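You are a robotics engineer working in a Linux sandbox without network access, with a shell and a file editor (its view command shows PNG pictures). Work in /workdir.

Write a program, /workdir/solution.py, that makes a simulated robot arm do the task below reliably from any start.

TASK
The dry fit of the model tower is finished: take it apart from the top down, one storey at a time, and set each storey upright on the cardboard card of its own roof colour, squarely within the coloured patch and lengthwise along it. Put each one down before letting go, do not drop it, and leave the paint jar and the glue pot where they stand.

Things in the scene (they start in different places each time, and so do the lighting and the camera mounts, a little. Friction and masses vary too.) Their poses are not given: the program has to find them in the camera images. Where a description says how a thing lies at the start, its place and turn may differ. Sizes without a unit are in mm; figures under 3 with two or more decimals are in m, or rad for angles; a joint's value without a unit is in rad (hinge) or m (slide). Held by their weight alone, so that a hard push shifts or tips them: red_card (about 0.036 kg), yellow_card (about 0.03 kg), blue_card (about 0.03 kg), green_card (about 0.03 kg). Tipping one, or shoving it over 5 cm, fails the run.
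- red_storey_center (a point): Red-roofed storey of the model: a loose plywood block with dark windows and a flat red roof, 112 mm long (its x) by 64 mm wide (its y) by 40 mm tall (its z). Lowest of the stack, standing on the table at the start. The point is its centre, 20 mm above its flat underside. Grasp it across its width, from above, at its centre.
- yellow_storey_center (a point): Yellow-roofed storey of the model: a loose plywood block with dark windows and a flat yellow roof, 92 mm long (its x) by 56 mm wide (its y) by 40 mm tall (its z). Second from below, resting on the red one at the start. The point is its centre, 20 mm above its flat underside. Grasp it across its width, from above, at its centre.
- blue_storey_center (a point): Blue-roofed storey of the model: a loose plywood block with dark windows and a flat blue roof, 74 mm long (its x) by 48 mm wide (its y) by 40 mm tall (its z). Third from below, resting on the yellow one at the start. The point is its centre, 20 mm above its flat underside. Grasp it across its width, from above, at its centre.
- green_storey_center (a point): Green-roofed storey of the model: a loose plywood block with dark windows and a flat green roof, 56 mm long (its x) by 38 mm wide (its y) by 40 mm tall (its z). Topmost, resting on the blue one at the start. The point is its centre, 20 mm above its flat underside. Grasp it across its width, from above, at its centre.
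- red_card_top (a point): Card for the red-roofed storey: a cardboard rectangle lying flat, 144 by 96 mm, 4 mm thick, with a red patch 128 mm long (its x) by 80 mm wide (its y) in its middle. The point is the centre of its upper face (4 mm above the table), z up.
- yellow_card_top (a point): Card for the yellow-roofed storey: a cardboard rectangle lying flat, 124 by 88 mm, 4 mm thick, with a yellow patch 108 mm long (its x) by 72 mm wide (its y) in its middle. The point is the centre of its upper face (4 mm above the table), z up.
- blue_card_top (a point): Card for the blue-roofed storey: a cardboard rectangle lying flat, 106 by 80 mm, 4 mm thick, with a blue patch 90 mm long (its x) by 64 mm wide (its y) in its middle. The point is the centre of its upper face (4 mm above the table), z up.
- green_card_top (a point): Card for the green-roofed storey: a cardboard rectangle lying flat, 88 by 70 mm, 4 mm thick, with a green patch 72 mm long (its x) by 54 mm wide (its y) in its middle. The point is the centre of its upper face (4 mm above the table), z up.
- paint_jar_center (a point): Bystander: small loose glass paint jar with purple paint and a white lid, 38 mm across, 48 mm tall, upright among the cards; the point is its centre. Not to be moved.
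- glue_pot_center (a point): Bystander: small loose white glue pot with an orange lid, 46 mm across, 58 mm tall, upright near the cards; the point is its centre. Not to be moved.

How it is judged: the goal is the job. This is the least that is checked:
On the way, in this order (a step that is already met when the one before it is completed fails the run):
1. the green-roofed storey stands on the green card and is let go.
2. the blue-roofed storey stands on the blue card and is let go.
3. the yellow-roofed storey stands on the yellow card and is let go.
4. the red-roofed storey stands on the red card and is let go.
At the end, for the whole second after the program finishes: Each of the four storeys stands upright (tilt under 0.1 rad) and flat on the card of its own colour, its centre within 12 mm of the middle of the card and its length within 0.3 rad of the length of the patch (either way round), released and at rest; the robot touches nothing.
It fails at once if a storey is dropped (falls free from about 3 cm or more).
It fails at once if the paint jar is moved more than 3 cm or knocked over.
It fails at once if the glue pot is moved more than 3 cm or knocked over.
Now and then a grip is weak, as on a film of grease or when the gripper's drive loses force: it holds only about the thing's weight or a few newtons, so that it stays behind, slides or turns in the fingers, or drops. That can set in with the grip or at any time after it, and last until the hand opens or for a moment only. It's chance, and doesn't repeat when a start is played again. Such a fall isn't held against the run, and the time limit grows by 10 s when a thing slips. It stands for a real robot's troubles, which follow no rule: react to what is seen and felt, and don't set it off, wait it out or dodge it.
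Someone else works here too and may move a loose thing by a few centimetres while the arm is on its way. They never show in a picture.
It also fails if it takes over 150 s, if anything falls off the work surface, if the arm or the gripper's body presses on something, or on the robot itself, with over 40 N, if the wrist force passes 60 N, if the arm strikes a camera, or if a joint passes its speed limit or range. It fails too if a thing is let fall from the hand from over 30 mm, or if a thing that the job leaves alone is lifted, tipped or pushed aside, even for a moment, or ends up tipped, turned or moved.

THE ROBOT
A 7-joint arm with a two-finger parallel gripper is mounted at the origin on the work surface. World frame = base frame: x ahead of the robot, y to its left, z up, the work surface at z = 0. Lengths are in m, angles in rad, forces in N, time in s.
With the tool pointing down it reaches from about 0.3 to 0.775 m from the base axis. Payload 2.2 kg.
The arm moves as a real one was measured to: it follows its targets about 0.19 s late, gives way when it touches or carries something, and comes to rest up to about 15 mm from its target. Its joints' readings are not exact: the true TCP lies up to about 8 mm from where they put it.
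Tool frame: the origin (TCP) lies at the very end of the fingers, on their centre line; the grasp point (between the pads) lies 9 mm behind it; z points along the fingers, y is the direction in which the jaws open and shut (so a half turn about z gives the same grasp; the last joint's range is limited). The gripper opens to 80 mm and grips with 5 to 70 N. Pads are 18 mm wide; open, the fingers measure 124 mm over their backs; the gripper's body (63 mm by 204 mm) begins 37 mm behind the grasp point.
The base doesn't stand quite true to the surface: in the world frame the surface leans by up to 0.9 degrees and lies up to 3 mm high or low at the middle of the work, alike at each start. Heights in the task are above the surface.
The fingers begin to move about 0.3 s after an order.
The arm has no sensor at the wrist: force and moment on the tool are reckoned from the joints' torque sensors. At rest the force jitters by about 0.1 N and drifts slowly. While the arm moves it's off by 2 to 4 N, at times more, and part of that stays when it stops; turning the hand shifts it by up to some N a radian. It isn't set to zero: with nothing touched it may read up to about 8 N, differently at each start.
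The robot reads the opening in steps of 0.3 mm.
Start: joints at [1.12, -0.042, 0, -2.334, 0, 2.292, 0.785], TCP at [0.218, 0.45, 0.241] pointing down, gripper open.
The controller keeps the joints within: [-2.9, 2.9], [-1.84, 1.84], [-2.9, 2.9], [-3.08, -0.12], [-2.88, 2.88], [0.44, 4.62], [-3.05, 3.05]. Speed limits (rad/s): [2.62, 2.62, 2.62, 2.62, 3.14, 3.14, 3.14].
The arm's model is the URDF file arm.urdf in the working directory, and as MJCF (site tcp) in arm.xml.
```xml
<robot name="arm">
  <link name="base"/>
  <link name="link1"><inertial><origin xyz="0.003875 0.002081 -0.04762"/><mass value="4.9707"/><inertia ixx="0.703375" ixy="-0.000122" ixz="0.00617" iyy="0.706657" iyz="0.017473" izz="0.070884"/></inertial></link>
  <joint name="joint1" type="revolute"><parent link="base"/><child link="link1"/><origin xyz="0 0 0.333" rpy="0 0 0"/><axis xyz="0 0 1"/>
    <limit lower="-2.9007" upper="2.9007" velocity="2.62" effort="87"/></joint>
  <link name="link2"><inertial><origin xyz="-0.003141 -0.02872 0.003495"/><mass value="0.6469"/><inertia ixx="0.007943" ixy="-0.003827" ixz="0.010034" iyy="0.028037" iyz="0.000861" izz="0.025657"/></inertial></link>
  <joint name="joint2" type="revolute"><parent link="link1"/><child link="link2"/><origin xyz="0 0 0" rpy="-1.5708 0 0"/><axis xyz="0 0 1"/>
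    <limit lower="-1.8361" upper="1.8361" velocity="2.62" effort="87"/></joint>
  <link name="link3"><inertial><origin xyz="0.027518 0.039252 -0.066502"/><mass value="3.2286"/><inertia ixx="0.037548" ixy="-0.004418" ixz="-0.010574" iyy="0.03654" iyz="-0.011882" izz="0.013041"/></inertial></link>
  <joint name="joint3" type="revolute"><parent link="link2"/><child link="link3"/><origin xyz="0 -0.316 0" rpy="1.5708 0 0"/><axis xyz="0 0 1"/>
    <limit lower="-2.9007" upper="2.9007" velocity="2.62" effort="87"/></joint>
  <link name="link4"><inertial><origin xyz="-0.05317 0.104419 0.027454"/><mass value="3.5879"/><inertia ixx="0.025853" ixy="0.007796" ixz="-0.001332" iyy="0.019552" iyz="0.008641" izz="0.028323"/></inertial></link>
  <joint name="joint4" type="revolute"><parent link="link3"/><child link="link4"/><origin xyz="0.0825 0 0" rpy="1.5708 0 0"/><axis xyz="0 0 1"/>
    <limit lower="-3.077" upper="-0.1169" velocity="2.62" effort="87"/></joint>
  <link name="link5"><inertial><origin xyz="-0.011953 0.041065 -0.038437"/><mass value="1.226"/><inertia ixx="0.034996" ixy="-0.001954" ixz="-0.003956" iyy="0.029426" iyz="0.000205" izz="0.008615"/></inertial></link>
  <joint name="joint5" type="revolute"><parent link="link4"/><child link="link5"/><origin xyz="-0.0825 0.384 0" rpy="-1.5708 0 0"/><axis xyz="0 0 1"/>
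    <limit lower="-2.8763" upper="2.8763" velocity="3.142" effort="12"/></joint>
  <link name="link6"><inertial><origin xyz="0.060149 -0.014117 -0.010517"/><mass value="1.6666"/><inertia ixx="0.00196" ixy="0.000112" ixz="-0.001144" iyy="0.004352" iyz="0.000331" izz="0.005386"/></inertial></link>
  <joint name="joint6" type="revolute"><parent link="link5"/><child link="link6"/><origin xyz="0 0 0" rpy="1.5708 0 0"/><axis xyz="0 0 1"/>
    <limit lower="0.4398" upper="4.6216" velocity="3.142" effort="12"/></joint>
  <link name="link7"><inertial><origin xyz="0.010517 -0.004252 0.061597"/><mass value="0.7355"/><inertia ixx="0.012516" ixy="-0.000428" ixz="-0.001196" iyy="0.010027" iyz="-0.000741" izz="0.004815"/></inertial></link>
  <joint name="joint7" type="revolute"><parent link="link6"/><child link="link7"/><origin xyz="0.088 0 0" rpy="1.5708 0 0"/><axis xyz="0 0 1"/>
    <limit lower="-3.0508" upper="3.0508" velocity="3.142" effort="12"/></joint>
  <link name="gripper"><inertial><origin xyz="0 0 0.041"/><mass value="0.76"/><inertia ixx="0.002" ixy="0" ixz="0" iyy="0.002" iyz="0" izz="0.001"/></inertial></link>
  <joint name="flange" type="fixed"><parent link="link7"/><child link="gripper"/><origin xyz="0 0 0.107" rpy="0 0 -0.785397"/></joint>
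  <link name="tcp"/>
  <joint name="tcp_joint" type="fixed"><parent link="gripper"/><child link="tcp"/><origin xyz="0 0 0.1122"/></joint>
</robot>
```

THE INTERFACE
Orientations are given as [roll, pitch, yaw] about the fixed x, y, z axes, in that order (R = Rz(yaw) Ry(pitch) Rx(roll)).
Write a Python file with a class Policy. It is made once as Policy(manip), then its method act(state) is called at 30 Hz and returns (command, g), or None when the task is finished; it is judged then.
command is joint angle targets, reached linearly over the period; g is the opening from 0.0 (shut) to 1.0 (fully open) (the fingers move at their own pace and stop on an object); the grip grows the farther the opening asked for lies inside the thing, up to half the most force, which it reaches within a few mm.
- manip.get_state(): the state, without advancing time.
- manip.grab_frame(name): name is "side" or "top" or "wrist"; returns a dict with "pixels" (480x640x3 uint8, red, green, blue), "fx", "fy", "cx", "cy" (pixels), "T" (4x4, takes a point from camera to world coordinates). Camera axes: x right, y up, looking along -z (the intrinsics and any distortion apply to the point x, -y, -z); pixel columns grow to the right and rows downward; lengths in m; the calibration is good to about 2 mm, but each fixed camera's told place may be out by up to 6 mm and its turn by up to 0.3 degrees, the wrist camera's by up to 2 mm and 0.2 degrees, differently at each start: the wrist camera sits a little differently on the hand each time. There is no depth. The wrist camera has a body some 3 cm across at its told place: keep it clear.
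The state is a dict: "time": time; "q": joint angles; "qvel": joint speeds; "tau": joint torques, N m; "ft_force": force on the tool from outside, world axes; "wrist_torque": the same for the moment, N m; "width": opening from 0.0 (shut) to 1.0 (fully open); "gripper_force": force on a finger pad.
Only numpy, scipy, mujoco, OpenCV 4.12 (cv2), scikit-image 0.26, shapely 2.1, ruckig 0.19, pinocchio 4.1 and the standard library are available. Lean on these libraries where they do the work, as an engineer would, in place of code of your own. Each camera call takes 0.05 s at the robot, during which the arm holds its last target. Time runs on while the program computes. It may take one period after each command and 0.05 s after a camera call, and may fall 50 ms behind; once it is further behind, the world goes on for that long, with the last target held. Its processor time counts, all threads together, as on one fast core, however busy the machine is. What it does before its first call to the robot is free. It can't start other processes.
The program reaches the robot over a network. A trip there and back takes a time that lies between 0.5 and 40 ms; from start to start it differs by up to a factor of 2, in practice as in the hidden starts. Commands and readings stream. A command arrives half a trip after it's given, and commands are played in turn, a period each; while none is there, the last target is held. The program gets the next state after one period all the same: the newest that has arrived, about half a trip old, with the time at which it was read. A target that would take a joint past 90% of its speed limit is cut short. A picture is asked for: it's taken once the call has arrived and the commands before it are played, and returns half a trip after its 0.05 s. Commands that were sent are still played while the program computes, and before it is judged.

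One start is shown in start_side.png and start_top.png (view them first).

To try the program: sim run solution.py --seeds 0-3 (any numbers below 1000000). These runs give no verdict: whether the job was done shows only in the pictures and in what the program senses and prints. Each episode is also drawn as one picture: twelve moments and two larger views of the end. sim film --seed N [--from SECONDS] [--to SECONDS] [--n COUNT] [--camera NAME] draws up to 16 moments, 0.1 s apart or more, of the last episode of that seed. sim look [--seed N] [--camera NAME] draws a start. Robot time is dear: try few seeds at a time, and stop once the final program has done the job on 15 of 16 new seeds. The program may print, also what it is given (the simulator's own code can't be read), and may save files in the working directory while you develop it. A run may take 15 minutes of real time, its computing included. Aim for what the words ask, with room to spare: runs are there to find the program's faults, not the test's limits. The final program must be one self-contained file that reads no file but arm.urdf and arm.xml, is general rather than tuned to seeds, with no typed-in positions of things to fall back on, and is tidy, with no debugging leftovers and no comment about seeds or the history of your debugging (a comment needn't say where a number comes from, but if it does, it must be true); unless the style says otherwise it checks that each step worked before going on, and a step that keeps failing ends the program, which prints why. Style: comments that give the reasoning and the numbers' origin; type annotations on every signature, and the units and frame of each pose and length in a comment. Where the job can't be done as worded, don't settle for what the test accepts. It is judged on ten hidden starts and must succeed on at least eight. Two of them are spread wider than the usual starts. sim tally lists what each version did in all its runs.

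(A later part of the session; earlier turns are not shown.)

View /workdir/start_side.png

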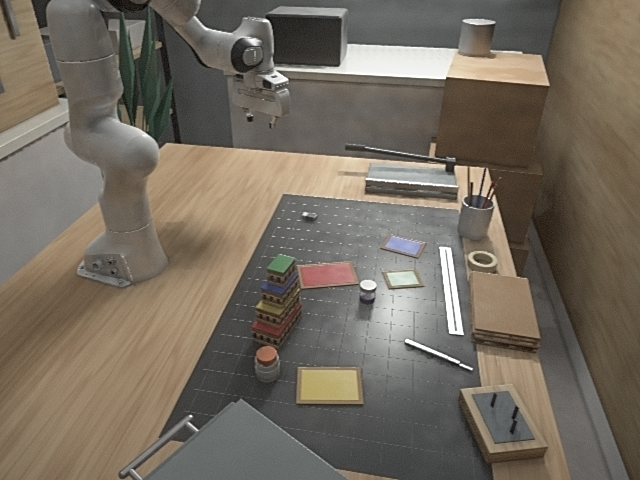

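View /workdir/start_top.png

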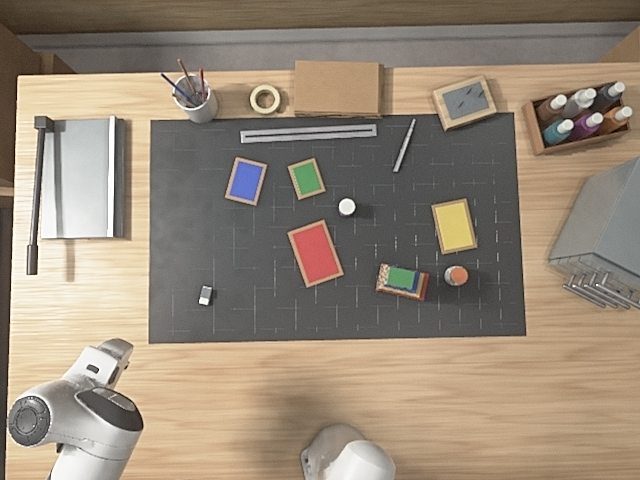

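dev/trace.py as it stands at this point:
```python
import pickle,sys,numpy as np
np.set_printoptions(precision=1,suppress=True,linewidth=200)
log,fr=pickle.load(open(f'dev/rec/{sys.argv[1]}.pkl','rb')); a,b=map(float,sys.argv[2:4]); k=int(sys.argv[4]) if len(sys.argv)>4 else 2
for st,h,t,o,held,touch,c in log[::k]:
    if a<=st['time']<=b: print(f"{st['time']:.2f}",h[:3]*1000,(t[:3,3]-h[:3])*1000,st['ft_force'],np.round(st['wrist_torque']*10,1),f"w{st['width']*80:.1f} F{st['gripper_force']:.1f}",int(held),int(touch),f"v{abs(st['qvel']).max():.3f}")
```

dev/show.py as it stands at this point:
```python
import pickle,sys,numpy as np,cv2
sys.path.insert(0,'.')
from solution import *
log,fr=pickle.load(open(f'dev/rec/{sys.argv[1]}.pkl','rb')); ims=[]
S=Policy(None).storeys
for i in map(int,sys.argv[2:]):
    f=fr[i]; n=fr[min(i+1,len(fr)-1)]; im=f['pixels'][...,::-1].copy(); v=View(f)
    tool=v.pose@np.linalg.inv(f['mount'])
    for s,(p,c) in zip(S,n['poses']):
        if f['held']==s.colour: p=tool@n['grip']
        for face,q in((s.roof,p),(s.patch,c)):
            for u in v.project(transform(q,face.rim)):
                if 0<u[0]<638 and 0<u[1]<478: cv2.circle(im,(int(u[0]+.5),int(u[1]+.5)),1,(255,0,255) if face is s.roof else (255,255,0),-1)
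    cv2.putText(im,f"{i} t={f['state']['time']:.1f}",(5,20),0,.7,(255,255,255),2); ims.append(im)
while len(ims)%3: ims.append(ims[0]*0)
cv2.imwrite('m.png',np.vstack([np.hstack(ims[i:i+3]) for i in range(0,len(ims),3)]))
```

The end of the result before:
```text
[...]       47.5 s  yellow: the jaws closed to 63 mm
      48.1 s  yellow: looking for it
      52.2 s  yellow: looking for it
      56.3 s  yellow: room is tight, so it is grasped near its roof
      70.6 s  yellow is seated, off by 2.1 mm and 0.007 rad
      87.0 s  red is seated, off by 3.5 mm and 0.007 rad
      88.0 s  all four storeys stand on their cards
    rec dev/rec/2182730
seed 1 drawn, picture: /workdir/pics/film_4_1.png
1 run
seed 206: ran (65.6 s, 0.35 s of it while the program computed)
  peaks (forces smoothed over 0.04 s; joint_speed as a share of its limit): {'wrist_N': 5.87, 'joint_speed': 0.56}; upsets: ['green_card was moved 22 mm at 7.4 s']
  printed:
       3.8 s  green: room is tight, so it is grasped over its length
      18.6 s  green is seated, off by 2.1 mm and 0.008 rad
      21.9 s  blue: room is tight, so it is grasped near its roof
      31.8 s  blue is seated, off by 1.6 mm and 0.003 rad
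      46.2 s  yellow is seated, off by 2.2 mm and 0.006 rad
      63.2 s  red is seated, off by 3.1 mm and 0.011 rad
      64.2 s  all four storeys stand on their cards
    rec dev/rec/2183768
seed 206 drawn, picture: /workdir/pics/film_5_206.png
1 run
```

```bash
cd /workdir; sed -n '/ 33\./,/ 71\./p;' dev/rec/2182730.txt | head -5; awk '$1>31 && $1<72' dev/rec/2182730.txt; python dev/trace.py 2182730 37.3 39.4 1; sim film --seed 1 --from 37.8 --to 39.6 --n 12 --camera side
```

```text
  33.9 f17 roof yellow True [520.7 257.7  83.7] 1.474
  34.8 f18 roof yellow True [520.1 258.1  83.6] 1.478
  37.4 f19 grip True [ 1.9  1.3 22.1] pitch 0.009 yaw -0.003 w 55.5 F 34.9
  38.3 f20 grip True [ 1.9  1.3 22.1] pitch 0.010 yaw -0.004 w 55.5 F 34.8
  38.9 f20 ** yellow: it slipped out of the jaws
  31.4 f16 card blue True [492.9 398.2   6.8] -0.025
  31.4 f16 roof blue True [490.7 395.6  45.3] -0.027
  31.4 f16 ** blue is seated, off by 3.4 mm and 0.002 rad
  33.9 f17 roof yellow True [520.7 257.7  83.7] 1.474
  34.8 f18 roof yellow True [520.1 258.1  83.6] 1.478
  37.4 f19 grip True [ 1.9  1.3 22.1] pitch 0.009 yaw -0.003 w 55.5 F 34.9
  38.3 f20 grip True [ 1.9  1.3 22.1] pitch 0.010 yaw -0.004 w 55.5 F 34.8
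  38.9 f20 ** yellow: it slipped out of the jaws
  39.8 f21 roof yellow False [521.8 259.9  43.6] 1.478
  39.8 f22 roof yellow False [521.8 259.9  43.6] 1.478
  39.8 f22 ** yellow: looking for it
  43.9 f24 roof yellow True [512.5 251.5  43.6] 1.509
  43.9 f24 ** yellow: room is tight, so it is grasped near its roof
  47.5 f24 ** yellow: the jaws closed to 63 mm
  48.1 f25 roof yellow False [512.5 251.5  43.6] 1.509
  48.1 f26 roof yellow False [512.5 251.5  43.6] 1.509
  48.1 f26 ** yellow: looking for it
  52.2 f28 roof yellow False [511.7 254.2  43.6] 1.520
  52.2 f29 roof yellow False [511.7 254.2  43.6] 1.520
  52.2 f29 ** yellow: looking for it
  56.3 f31 roof yellow True [505.6 251.2  43.6] 1.521
  56.3 f31 ** yellow: room is tight, so it is grasped near its roof
  59.9 f32 grip True [ 9.7  1.6 37.6] pitch -0.037 yaw 0.024 w 55.5 F 36.7
  61.1 f33 grip True [ 9.8  1.6 40.2] pitch 0.010 yaw 0.023 w 55.5 F 34.9
  65.1 f34 card yellow True [ 513.2 -217.1    9.5] 0.042
  65.1 f34 grip True [10.   1.6 40.3] pitch 0.017 yaw 0.022 w 55.5 F 34.9
  65.1 f34 card yellow True [ 513.2 -217.1    9.5] 0.042
  67.0 f35 card yellow True [ 512.8 -216.6    9.5] 0.042
  67.0 f35 grip True [10.   1.6 40.2] pitch 0.012 yaw 0.023 w 55.5 F 34.9
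  67.0 f35 card yellow True [ 512.8 -216.6    9.5] 0.042
  68.2 f35 touch [-2.1  0.8  0. ]
  70.6 f36 card yellow True [ 513.4 -218.3    9.5] 0.047
  70.6 f36 roof yellow True [ 511.7 -217.    49.2] 0.040
  70.6 f36 ** yellow is seated, off by 2.1 mm and 0.007 rad
37.30 [520.1 258.1  60.6] [ 0.2 -1.6  0.5] [ 1.  -2.6 -2. ] [-2.  -0.2 -1.5] w55.5 F34.9 0 1 v0.003
37.33 [520.1 258.1  60.6] [ 0.2 -1.6  0.6] [ 0.8 -2.6 -1.3] [-2.1  0.2 -1.5] w55.5 F34.9 0 1 v0.001
37.37 [520.1 258.1  60.6] [ 0.2 -1.6  0.6] [ 0.7 -2.5 -0.8] [-2.2  0.2 -1.6] w55.5 F34.9 0 1 v0.001
37.40 [520.1 258.1  60.7] [ 0.2 -1.6  0.5] [ 0.8 -2.8 -0.8] [-2.4  0.2 -1.5] w55.5 F34.9 1 0 v0.001
37.50 [520.1 258.1  60.9] [ 0.2 -1.6  0.3] [ 0.7 -2.6 -0.8] [-2.2  0.2 -1.6] w55.5 F34.9 1 0 v0.002
37.53 [520.1 258.1  61.5] [ 0.2 -1.6 -0.3] [ 0.7 -2.7 -0.8] [-2.3  0.2 -1.5] w55.5 F34.9 1 0 v0.001
37.57 [520.1 258.1  62.7] [ 0.2 -1.6 -1.5] [ 0.7 -2.7 -0.9] [-2.2  0.2 -1.6] w55.5 F34.9 1 0 v0.001
37.60 [520.1 258.1  64.4] [ 0.2 -1.6 -3.2] [ 0.8 -2.7 -0.9] [-2.2  0.3 -1.6] w55.5 F34.9 1 0 v0.000
37.63 [520.1 258.1  66.3] [ 0.2 -1.6 -5.1] [ 0.7 -2.7 -0.8] [-2.2  0.2 -1.6] w55.5 F34.9 1 0 v0.001
37.67 [520.1 258.1  68.3] [ 0.3 -1.6 -7.1] [ 0.7 -2.7 -1. ] [-2.3  0.1 -1.6] w55.5 F34.9 1 0 v0.001
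37.70 [520.1 258.1  70.3] [ 0.3 -1.5 -9. ] [ 0.6 -2.7 -2.9] [-2.2  0.6 -1.6] w55.5 F34.8 1 0 v0.003
37.73 [520.1 258.1  72.2] [  0.4  -1.5 -10.8] [ 0.8 -2.4 -3. ] [-2.1  0.4 -1.6] w55.5 F34.8 1 0 v0.012
37.77 [520.1 258.1  73.8] [  0.5  -1.4 -12. ] [ 0.8 -2.9 -3.2] [-2.1  0.3 -1.6] w55.5 F34.8 1 0 v0.025
37.80 [520.1 258.1  74.9] [  0.7  -1.3 -12.5] [ 0.9 -2.3 -3.2] [-2.1  0.2 -1.4] w55.5 F34.8 1 0 v0.039
37.83 [520.1 258.1  75.4] [  1.   -1.2 -12.2] [ 0.7 -2.1 -3.4] [-2.1  0.3 -1.1] w55.5 F34.8 1 0 v0.056
37.87 [520.1 258.1  75.6] [  1.2  -1.1 -11.3] [ 0.5 -1.9 -3.9] [-2.3  0.5 -1.1] w55.5 F34.8 1 0 v0.072
37.90 [520.1 258.1  75.6] [  1.5  -1.  -10. ] [ 0.9 -1.3 -3.5] [-2.   0.3 -1.2] w55.5 F34.8 1 0 v0.087
37.93 [520.1 258.1  75.6] [ 1.7 -0.9 -8.4] [ 0.9 -1.3 -3.3] [-2.   0.3 -1.1] w55.5 F34.8 1 0 v0.095
37.97 [520.1 258.1  75.6] [ 1.9 -0.7 -6.8] [ 0.8 -1.4 -3.5] [-2.2  0.4 -1.2] w55.5 F34.8 1 0 v0.099
38.00 [520.1 258.1  75.6] [ 2.1 -0.6 -5.1] [ 1.2 -1.7 -3.2] [-2.4  0.4 -1.4] w55.5 F34.8 1 0 v0.096
38.03 [520.1 258.1  75.6] [ 2.3 -0.5 -3.6] [ 1.  -1.4 -3.2] [-2.2  0.4 -1.1] w55.5 F34.8 1 0 v0.085
38.07 [520.1 258.1  75.6] [ 2.5 -0.4 -2.2] [ 1.2 -1.3 -3.2] [-2.2  0.2 -1.2] w55.5 F34.8 1 0 v0.073
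38.10 [520.1 258.1  75.6] [ 2.7 -0.3 -1.1] [ 1.4 -1.8 -3. ] [-2.3  0.2 -1.7] w55.5 F34.8 1 0 v0.058
38.13 [520.1 258.1  75.6] [ 2.8 -0.3 -0.2] [ 1.5 -1.4 -3.1] [-2.1  0.2 -1.5] w55.5 F34.8 1 0 v0.046
38.17 [520.1 258.1  75.6] [ 2.9 -0.2  0.4] [ 1.4 -1.3 -2.9] [-2.2  0.3 -1.5] w55.5 F34.8 1 0 v0.029
38.20 [520.1 258.1  75.6] [ 2.9 -0.2  0.7] [ 1.5 -1.5 -2.8] [-2.1  0.2 -1.6] w55.5 F34.8 1 0 v0.007
38.23 [520.1 258.1  75.6] [ 2.9 -0.2  0.7] [ 1.8 -1.3 -3.4] [-2.   0.  -1.5] w55.5 F34.8 1 0 v0.006
38.27 [520.1 258.1  75.7] [ 2.7 -0.3  0.5] [ 1.6 -1.5 -3.1] [-2.2  0.4 -2. ] w55.5 F34.8 1 0 v0.012
38.37 [520.1 258.1  75.9] [ 2.1 -0.6 -0.2] [ 1.9 -2.1 -3. ] [-2.1  0.1 -2.3] w55.5 F34.8 1 0 v0.008
38.40 [520.1 258.1  76.5] [ 2.  -0.7 -0.9] [ 2.1 -2.4 -3.3] [-2.3  0.1 -2.4] w55.5 F34.8 1 0 v0.006
38.43 [520.1 258.1  77.8] [ 2.  -0.7 -2.2] [ 2.1 -2.4 -3.1] [-2.2  0.1 -2.4] w55.5 F34.8 1 0 v0.004
38.47 [520.1 258.1  79.7] [ 1.9 -0.7 -4.1] [ 1.9 -2.3 -3.1] [-2.3  0.1 -2.4] w55.5 F34.8 1 0 v0.002
38.50 [520.1 258.1  82.1] [ 1.9 -0.7 -6.6] [ 2.1 -2.3 -3.1] [-2.3 -0.  -2.3] w55.5 F34.8 1 0 v0.001
38.53 [520.1 258.1  84.8] [ 1.9 -0.7 -9.3] [ 2.1 -2.2 -3.2] [-2.3  0.  -2.4] w55.5 F34.8 1 0 v0.003
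38.57 [520.1 258.1  87.7] [  2.   -0.7 -12. ] [ 2.2 -2.3 -3.6] [-2.1  0.3 -2.5] w55.5 F26.2 1 0 v0.010
38.60 [520.1 258.1  90.4] [  2.   -0.7 -14.6] [ 2.1 -1.9 -3.5] [-2.3 -0.1 -2.2] w55.5 F15.3 1 0 v0.025
38.63 [520.1 258.1  92.9] [  2.   -0.7 -16.6] [ 2.4 -2.2 -3.5] [-2.1 -0.  -2.6] w55.5 F13.4 1 0 v0.044
38.67 [520.1 258.1  94.8] [  2.   -0.7 -17.7] [ 2.1 -1.7 -3.1] [-1.8 -0.  -2.1] w55.5 F13.0 1 0 v0.067
38.70 [520.1 258.1  96.1] [  2.   -0.7 -17.9] [ 1.6 -1.8 -3.1] [-1.8  0.  -2. ] w55.5 F12.9 1 0 v0.093
38.73 [520.1 258.1  96.8] [  2.1  -0.7 -17. ] [ 1.8 -1.8 -3. ] [-1.6 -0.  -1.9] w55.5 F12.9 1 0 v0.112
38.77 [520.1 258.1  97.1] [  2.2  -0.6 -15.3] [ 1.6 -1.5 -3. ] [-1.8  0.2 -1.7] w55.5 F12.9 1 0 v0.129
38.80 [520.1 258.1  97.1] [  2.3  -0.6 -13.1] [ 1.7 -1.7 -2.7] [-2.   0.  -1.7] w55.5 F12.9 1 0 v0.146
38.83 [520.1 258.1  97.1] [  2.6  -0.4 -10.5] [ 1.5 -1.8 -2.1] [-2.1  0.5 -1.7] w51.7 F0.0 1 0 v0.159
38.87 [520.1 258.1  97.1] [ 2.9 -0.3 -7.8] [ 1.3 -1.6 -2.2] [-2.3  0.2 -1.6] w47.9 F0.0 0 0 v0.165
38.90 [520.1 258.1  97.1] [ 3.2 -0.1 -5.1] [ 1.2 -1.7 -1.7] [-1.9  0.4 -1.7] w45.9 F0.0 0 0 v0.157
38.93 [520.1 258.1  97.1] [ 3.5  0.1 -2.5] [ 1.7 -1.6 -1.4] [-2.3  0.1 -1.8] w44.8 F0.0 0 0 v0.142
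38.97 [520.1 258.1  97.1] [ 3.7  0.2 -0.3] [ 1.7 -1.7 -1.1] [-1.9  0.1 -1.8] w44.5 F0.0 0 0 v0.123
39.00 [520.1 258.1  97.1] [3.9 0.2 1.5] [ 1.3 -2.  -0.9] [-2.2  0.4 -1.6] w44.1 F0.0 0 0 v0.097
39.03 [520.1 258.1  97.1] [4.  0.3 2.7] [ 0.8 -1.8 -0.4] [-2.   0.9 -1.4] w44.1 F0.0 0 0 v0.048
39.07 [520.1 258.1  97.1] [4.1 0.4 3.2] [ 1.6 -1.6 -0.3] [-1.5 -0.3 -1.5] w44.1 F0.0 0 0 v0.008
39.10 [520.1 258.1  97.1] [4.  0.3 3. ] [ 1.6 -1.2 -0.6] [-1.3 -0.2 -1.5] w44.1 F0.0 0 0 v0.022
39.13 [520.2 258.2  96.9] [3.5 0.  2.7] [ 1.5 -1.1 -0.9] [-1.3  0.  -1.5] w44.1 F0.0 0 0 v0.032
39.17 [520.2 258.2  96.2] [ 3.  -0.3  2.8] [ 1.2 -1.  -1.1] [-1.1  0.1 -1.4] w44.1 F0.0 0 0 v0.027
39.20 [520.3 258.3  95. ] [ 2.5 -0.6  3.7] [ 1.1 -1.3 -0.8] [-1.1  0.1 -1.4] w44.1 F0.0 0 0 v0.023
39.23 [520.5 258.5  93.2] [ 2.1 -0.8  5.4] [ 1.3 -1.  -0.9] [-1.   0.  -1.5] w44.1 F0.0 0 0 v0.010
39.27 [520.7 258.7  90.9] [ 1.8 -1.1  7.5] [ 1.2 -1.2 -0.7] [-1.1  0.1 -1.4] w44.1 F0.0 0 0 v0.003
39.30 [520.9 259.   88.4] [ 1.5 -1.4 10. ] [ 1.6 -1.  -0.2] [-0.9 -0.5 -1.5] w44.1 F0.0 0 0 v0.005
39.33 [521.1 259.2  85.8] [ 1.2 -1.7 12.4] [ 1.5 -0.9 -0.1] [-0.9 -0.3 -1.4] w44.1 F0.0 0 0 v0.014
39.37 [521.3 259.4  83.4] [ 0.9 -2.  14.4] [ 1.6 -1.1 -0.1] [-0.8 -0.3 -1.4] w44.1 F0.0 0 0 v0.028
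39.40 [521.5 259.6  81.4] [ 0.5 -2.3 15.7] [ 1.1 -1.4  0.1] [-0.9 -0.1 -1.5] w44.1 F0.0 0 0 v0.043
picture: /workdir/pics/part_0_1.png
```

View /workdir/pics/part_0_1.png

```bash
cd /workdir; python dev/show.py 2182730 1 21 23 24 25 31; cat dev/rec/2183768.txt | head -30; python dev/trace.py 2182730 39.4 48.2 8
```

View /workdir/m.png

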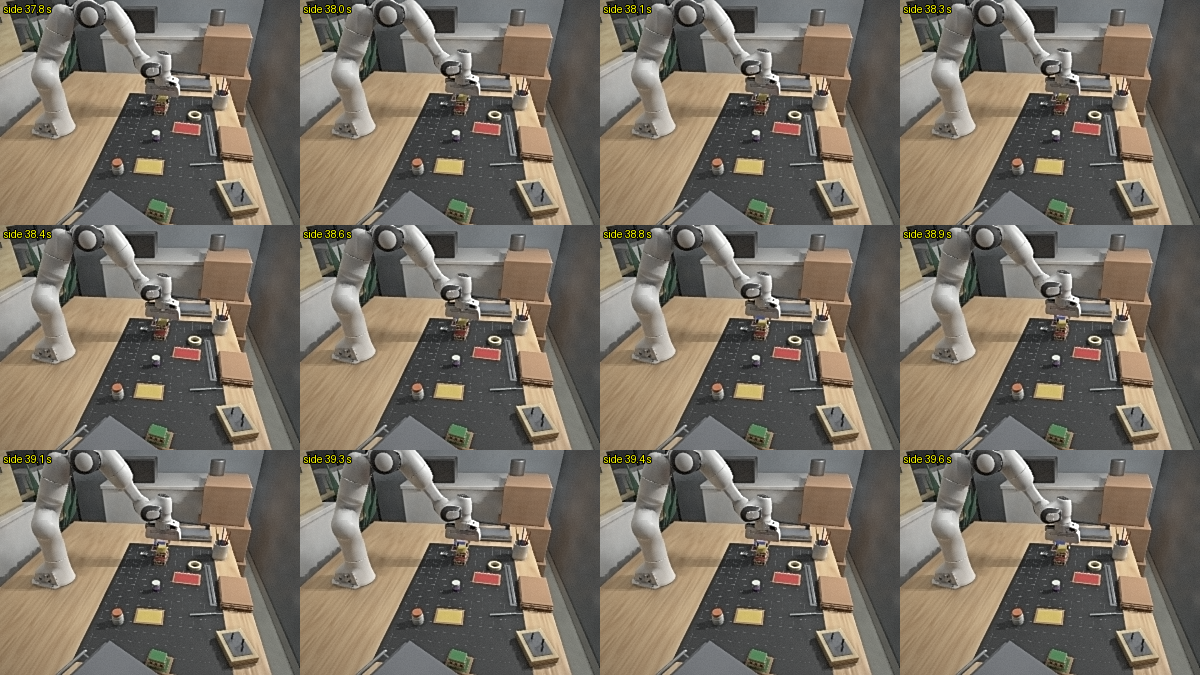

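```text
   2.9 f3 roof green True [ 540.9 -142.1  164.6] 0.396
   3.8 f4 roof green True [ 540.6 -141.6  164.2] 0.397
   3.8 f4 ** green: room is tight, so it is grasped over its length
   6.0 f5 roof green True [ 540.2 -142.1  163.9] -1.163
   8.5 f6 grip True [ 1.4 -0.1 23.5] pitch -0.016 yaw 0.003 w 55.5 F 34.9
   9.2 f7 grip True [ 1.4 -0.1 23.4] pitch -0.029 yaw 0.004 w 55.5 F 34.9
  13.1 f8 card green True [591.5 -16.8   7.7] 1.313
  13.1 f8 grip True [ 1.7  0.1 23.7] pitch -0.013 yaw 0.001 w 55.5 F 14.2
  13.1 f8 card green True [591.5 -16.8   7.7] 1.313
  14.9 f9 card green True [591.7 -15.4   7.9] 1.312
  14.9 f9 grip True [ 1.7  0.1 23.5] pitch -0.021 yaw 0.002 w 55.5 F 14.2
  14.9 f9 card green True [591.7 -15.4   7.9] 1.312
  16.6 f9 touch [-1.5  0.2  0. ]
  18.6 f10 card green True [592.2 -16.1   8. ] 1.311
  18.6 f10 roof green True [590.7 -14.6  50.9] 1.303
  18.6 f10 ** green is seated, off by 2.1 mm and 0.008 rad
  21.0 f11 roof blue True [ 533.9 -144.3  124.3] 0.425
  21.9 f12 roof blue True [ 533.7 -143.7  124.1] 0.426
  21.9 f12 ** blue: room is tight, so it is grasped near its roof
  24.2 f13 grip True [1.5 0.1 6.8] pitch -0.005 yaw -0.001 w 47.2 F 35.0
  25.0 f14 grip True [1.5 0.2 6.8] pitch -0.005 yaw -0.001 w 47.2 F 35.0
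  26.8 f15 card blue True [ 522.2 -290.4    8.9] 0.109
  26.8 f15 grip True [1.6 0.2 6.8] pitch 0.002 yaw -0.003 w 47.2 F 35.0
  26.8 f15 card blue True [ 522.2 -290.4    8.9] 0.110
  28.5 f16 card blue True [ 522.1 -289.6    9. ] 0.108
  28.5 f16 grip True [1.3 0.2 6.8] pitch 0.013 yaw -0.008 w 47.2 F 35.0
  28.5 f16 card blue True [ 522.2 -289.6    9. ] 0.108
  29.9 f16 touch [-2.2  0.1  0. ]
  31.8 f17 card blue True [ 522.2 -290.2    9. ] 0.111
  31.8 f17 roof blue True [ 520.6 -290.4   48.7] 0.114
39.60 [521.8 259.9  78.6] [-1.1 -2.6  8.3] [ 1.4 -1.5 -0.2] [-0.6 -0.4 -1.5] w57.9 F0.0 0 0 v0.139
40.00 [521.8 259.9  78.9] [ 0.2 -1.6  0.7] [ 0.1 -1.4 -1.2] [-1.6  0.3 -0.6] w77.9 F0.0 0 0 v0.007
40.27 [521.8 259.9 106.5] [  0.9  -1.3 -25.7] [-0.3 -1.7 -2.6] [-2.2  0.8 -0.3] w77.9 F0.0 0 0 v0.045
40.53 [521.8 259.9 159.7] [  2.3  -0.6 -51. ] [ 1.4 -1.  -2.6] [-1.9  0.3 -1.5] w77.9 F0.0 0 0 v0.384
40.80 [521.8 259.9 209.4] [  4.4   0.4 -40.8] [ 1.6 -0.9 -1.8] [-2.1  0.2 -1.4] w77.9 F0.0 0 0 v0.466
41.07 [521.8 259.9 220. ] [ 2.9 -0.4 -2.1] [ 1.4 -1.2 -0.4] [-2.1  0.4 -1.6] w77.9 F0.0 0 0 v0.215
41.33 [521.8 259.9 220. ] [ 1.9 -1.   1.9] [ 1.2 -1.3 -0.5] [-1.1  0.  -1.4] w77.9 F0.0 0 0 v0.026
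41.67 [519.7 256.6 205.4] [ 3.5  2.2 15.2] [ 0.6 -1.1  0.4] [-0.3 -0.4 -0.8] w77.9 F0.0 0 0 v0.014
41.93 [517.4 252.7 167.5] [ 2.7  2.  35.9] [ 1.7 -0.5  0.4] [-0.7 -0.4 -1.6] w77.9 F0.0 0 0 v0.335
42.20 [517.  252.1 163. ] [-0.5 -0.7  2.2] [ 0.5 -1.5 -0.8] [-0.3 -0.1 -0.9] w77.9 F0.0 0 0 v0.171
42.47 [517.  252.1 139.2] [ 0.4 -0.6 22.9] [ 0.5 -1.3 -0.2] [-1.1 -0.1 -0.7] w77.9 F0.0 0 0 v0.082
42.73 [517.  252.1 118.7] [-0.5 -1.  20.9] [ 0.3 -2.2 -0.9] [-1.8  0.2 -1.1] w77.9 F0.0 0 0 v0.267
43.00 [517.  252.1 118.7] [-1.5 -1.4 -2. ] [ 0.2 -1.6 -1. ] [-1.1  0.7 -1.2] w77.9 F0.0 0 0 v0.013
43.27 [517.  252.1 104.1] [ 0.2 -0.6 14.6] [ 0.2 -1.1 -0.8] [-1.3  0.3 -0.5] w77.9 F0.0 0 0 v0.014
43.53 [517.  252.1  79.2] [ 0.5 -0.4 25.3] [ 1.6 -1.7 -0. ] [-1.1 -0.5 -2. ] w77.9 F0.0 0 0 v0.232
43.80 [517.  252.1  78.7] [-1.9 -1.6 -1.1] [ 1.7 -2.  -2. ] [-1.2  0.3 -2.5] w77.9 F0.0 0 0 v0.066
44.13 [515.2 251.9  69.4] [ 2.1 -0.3  9.8] [ 0.8 -2.4 -0.4] [-1.1 -0.1 -1.5] w77.9 F0.0 0 0 v0.013
44.40 [512.5 251.5  55.7] [ 2.5 -0.9 14. ] [ 0.3 -1.2  0.5] [-0.4 -0.2 -0.6] w77.9 F0.0 0 0 v0.167
44.67 [512.5 251.5  55.6] [-0.2 -1.9 -0.4] [ 1.1 -2.2 -2.5] [-2.5  0.9 -1.9] w77.9 F0.0 0 0 v0.009
44.93 [512.5 251.5  45.7] [ 0.3 -1.6 10.1] [ 1.4 -2.2 -1.9] [-2.3  0.2 -1.5] w77.9 F0.0 0 0 v0.013
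45.20 [512.5 251.5  36.7] [-0.6 -2.1 10. ] [ 0.9 -1.6 -0.5] [-1.2 -0.1 -1.2] w77.9 F0.0 0 0 v0.128
45.47 [512.5 251.5  36.6] [-0.5 -1.9 -0. ] [ 2.2 -1.3 -0.9] [-0.7 -0.6 -2. ] w77.9 F0.0 0 0 v0.017
45.73 [512.5 251.5  36.6] [ 0.2 -1.6  0.6] [ 1.6 -2.  -1. ] [-1.3 -0.2 -1.7] w77.9 F0.0 0 1 v0.001
46.00 [512.5 251.5  36.6] [ 0.4 -1.5  0.6] [ 1.3 -1.5 -0.9] [-1.3 -0.2 -1.6] w64.1 F0.9 0 1 v0.019
46.27 [512.5 251.5  36.6] [ 0.4 -1.5  0.6] [ 1.  -1.7 -0.9] [-1.6  1.  -1.2] w63.1 F34.8 0 1 v0.001
46.53 [512.5 251.5  36.6] [ 0.4 -1.5  0.6] [ 0.7 -1.9 -0.7] [-2.1  1.3 -1.1] w63.5 F5.1 0 1 v0.004
46.80 [512.5 251.5  36.6] [ 0.4 -1.5  0.5] [ 1.1 -1.9 -1. ] [-1.5  0.  -1.4] w77.6 F0.0 0 1 v0.001
47.07 [512.5 251.5  43.7] [ 0.4 -1.5 -6.5] [ 0.9 -1.9 -1.1] [-1.4  0.1 -1.3] w77.9 F0.0 0 0 v0.000
47.33 [512.5 251.5  74.8] [  2.6  -0.4 -28.6] [ 0.2 -1.9 -3. ] [-2.7  0.8 -0.7] w77.9 F0.0 0 0 v0.185
47.60 [512.5 251.5  78.6] [ 5.7  1.  -1.3] [ 1.7 -2.2 -0.5] [-1.8 -0.  -1.9] w77.9 F0.0 0 0 v0.206
47.87 [512.5 251.5  78.6] [ 2.9 -0.3  1.9] [ 1.8 -1.3 -0.4] [-0.7 -0.2 -2. ] w77.9 F0.0 0 0 v0.019
```

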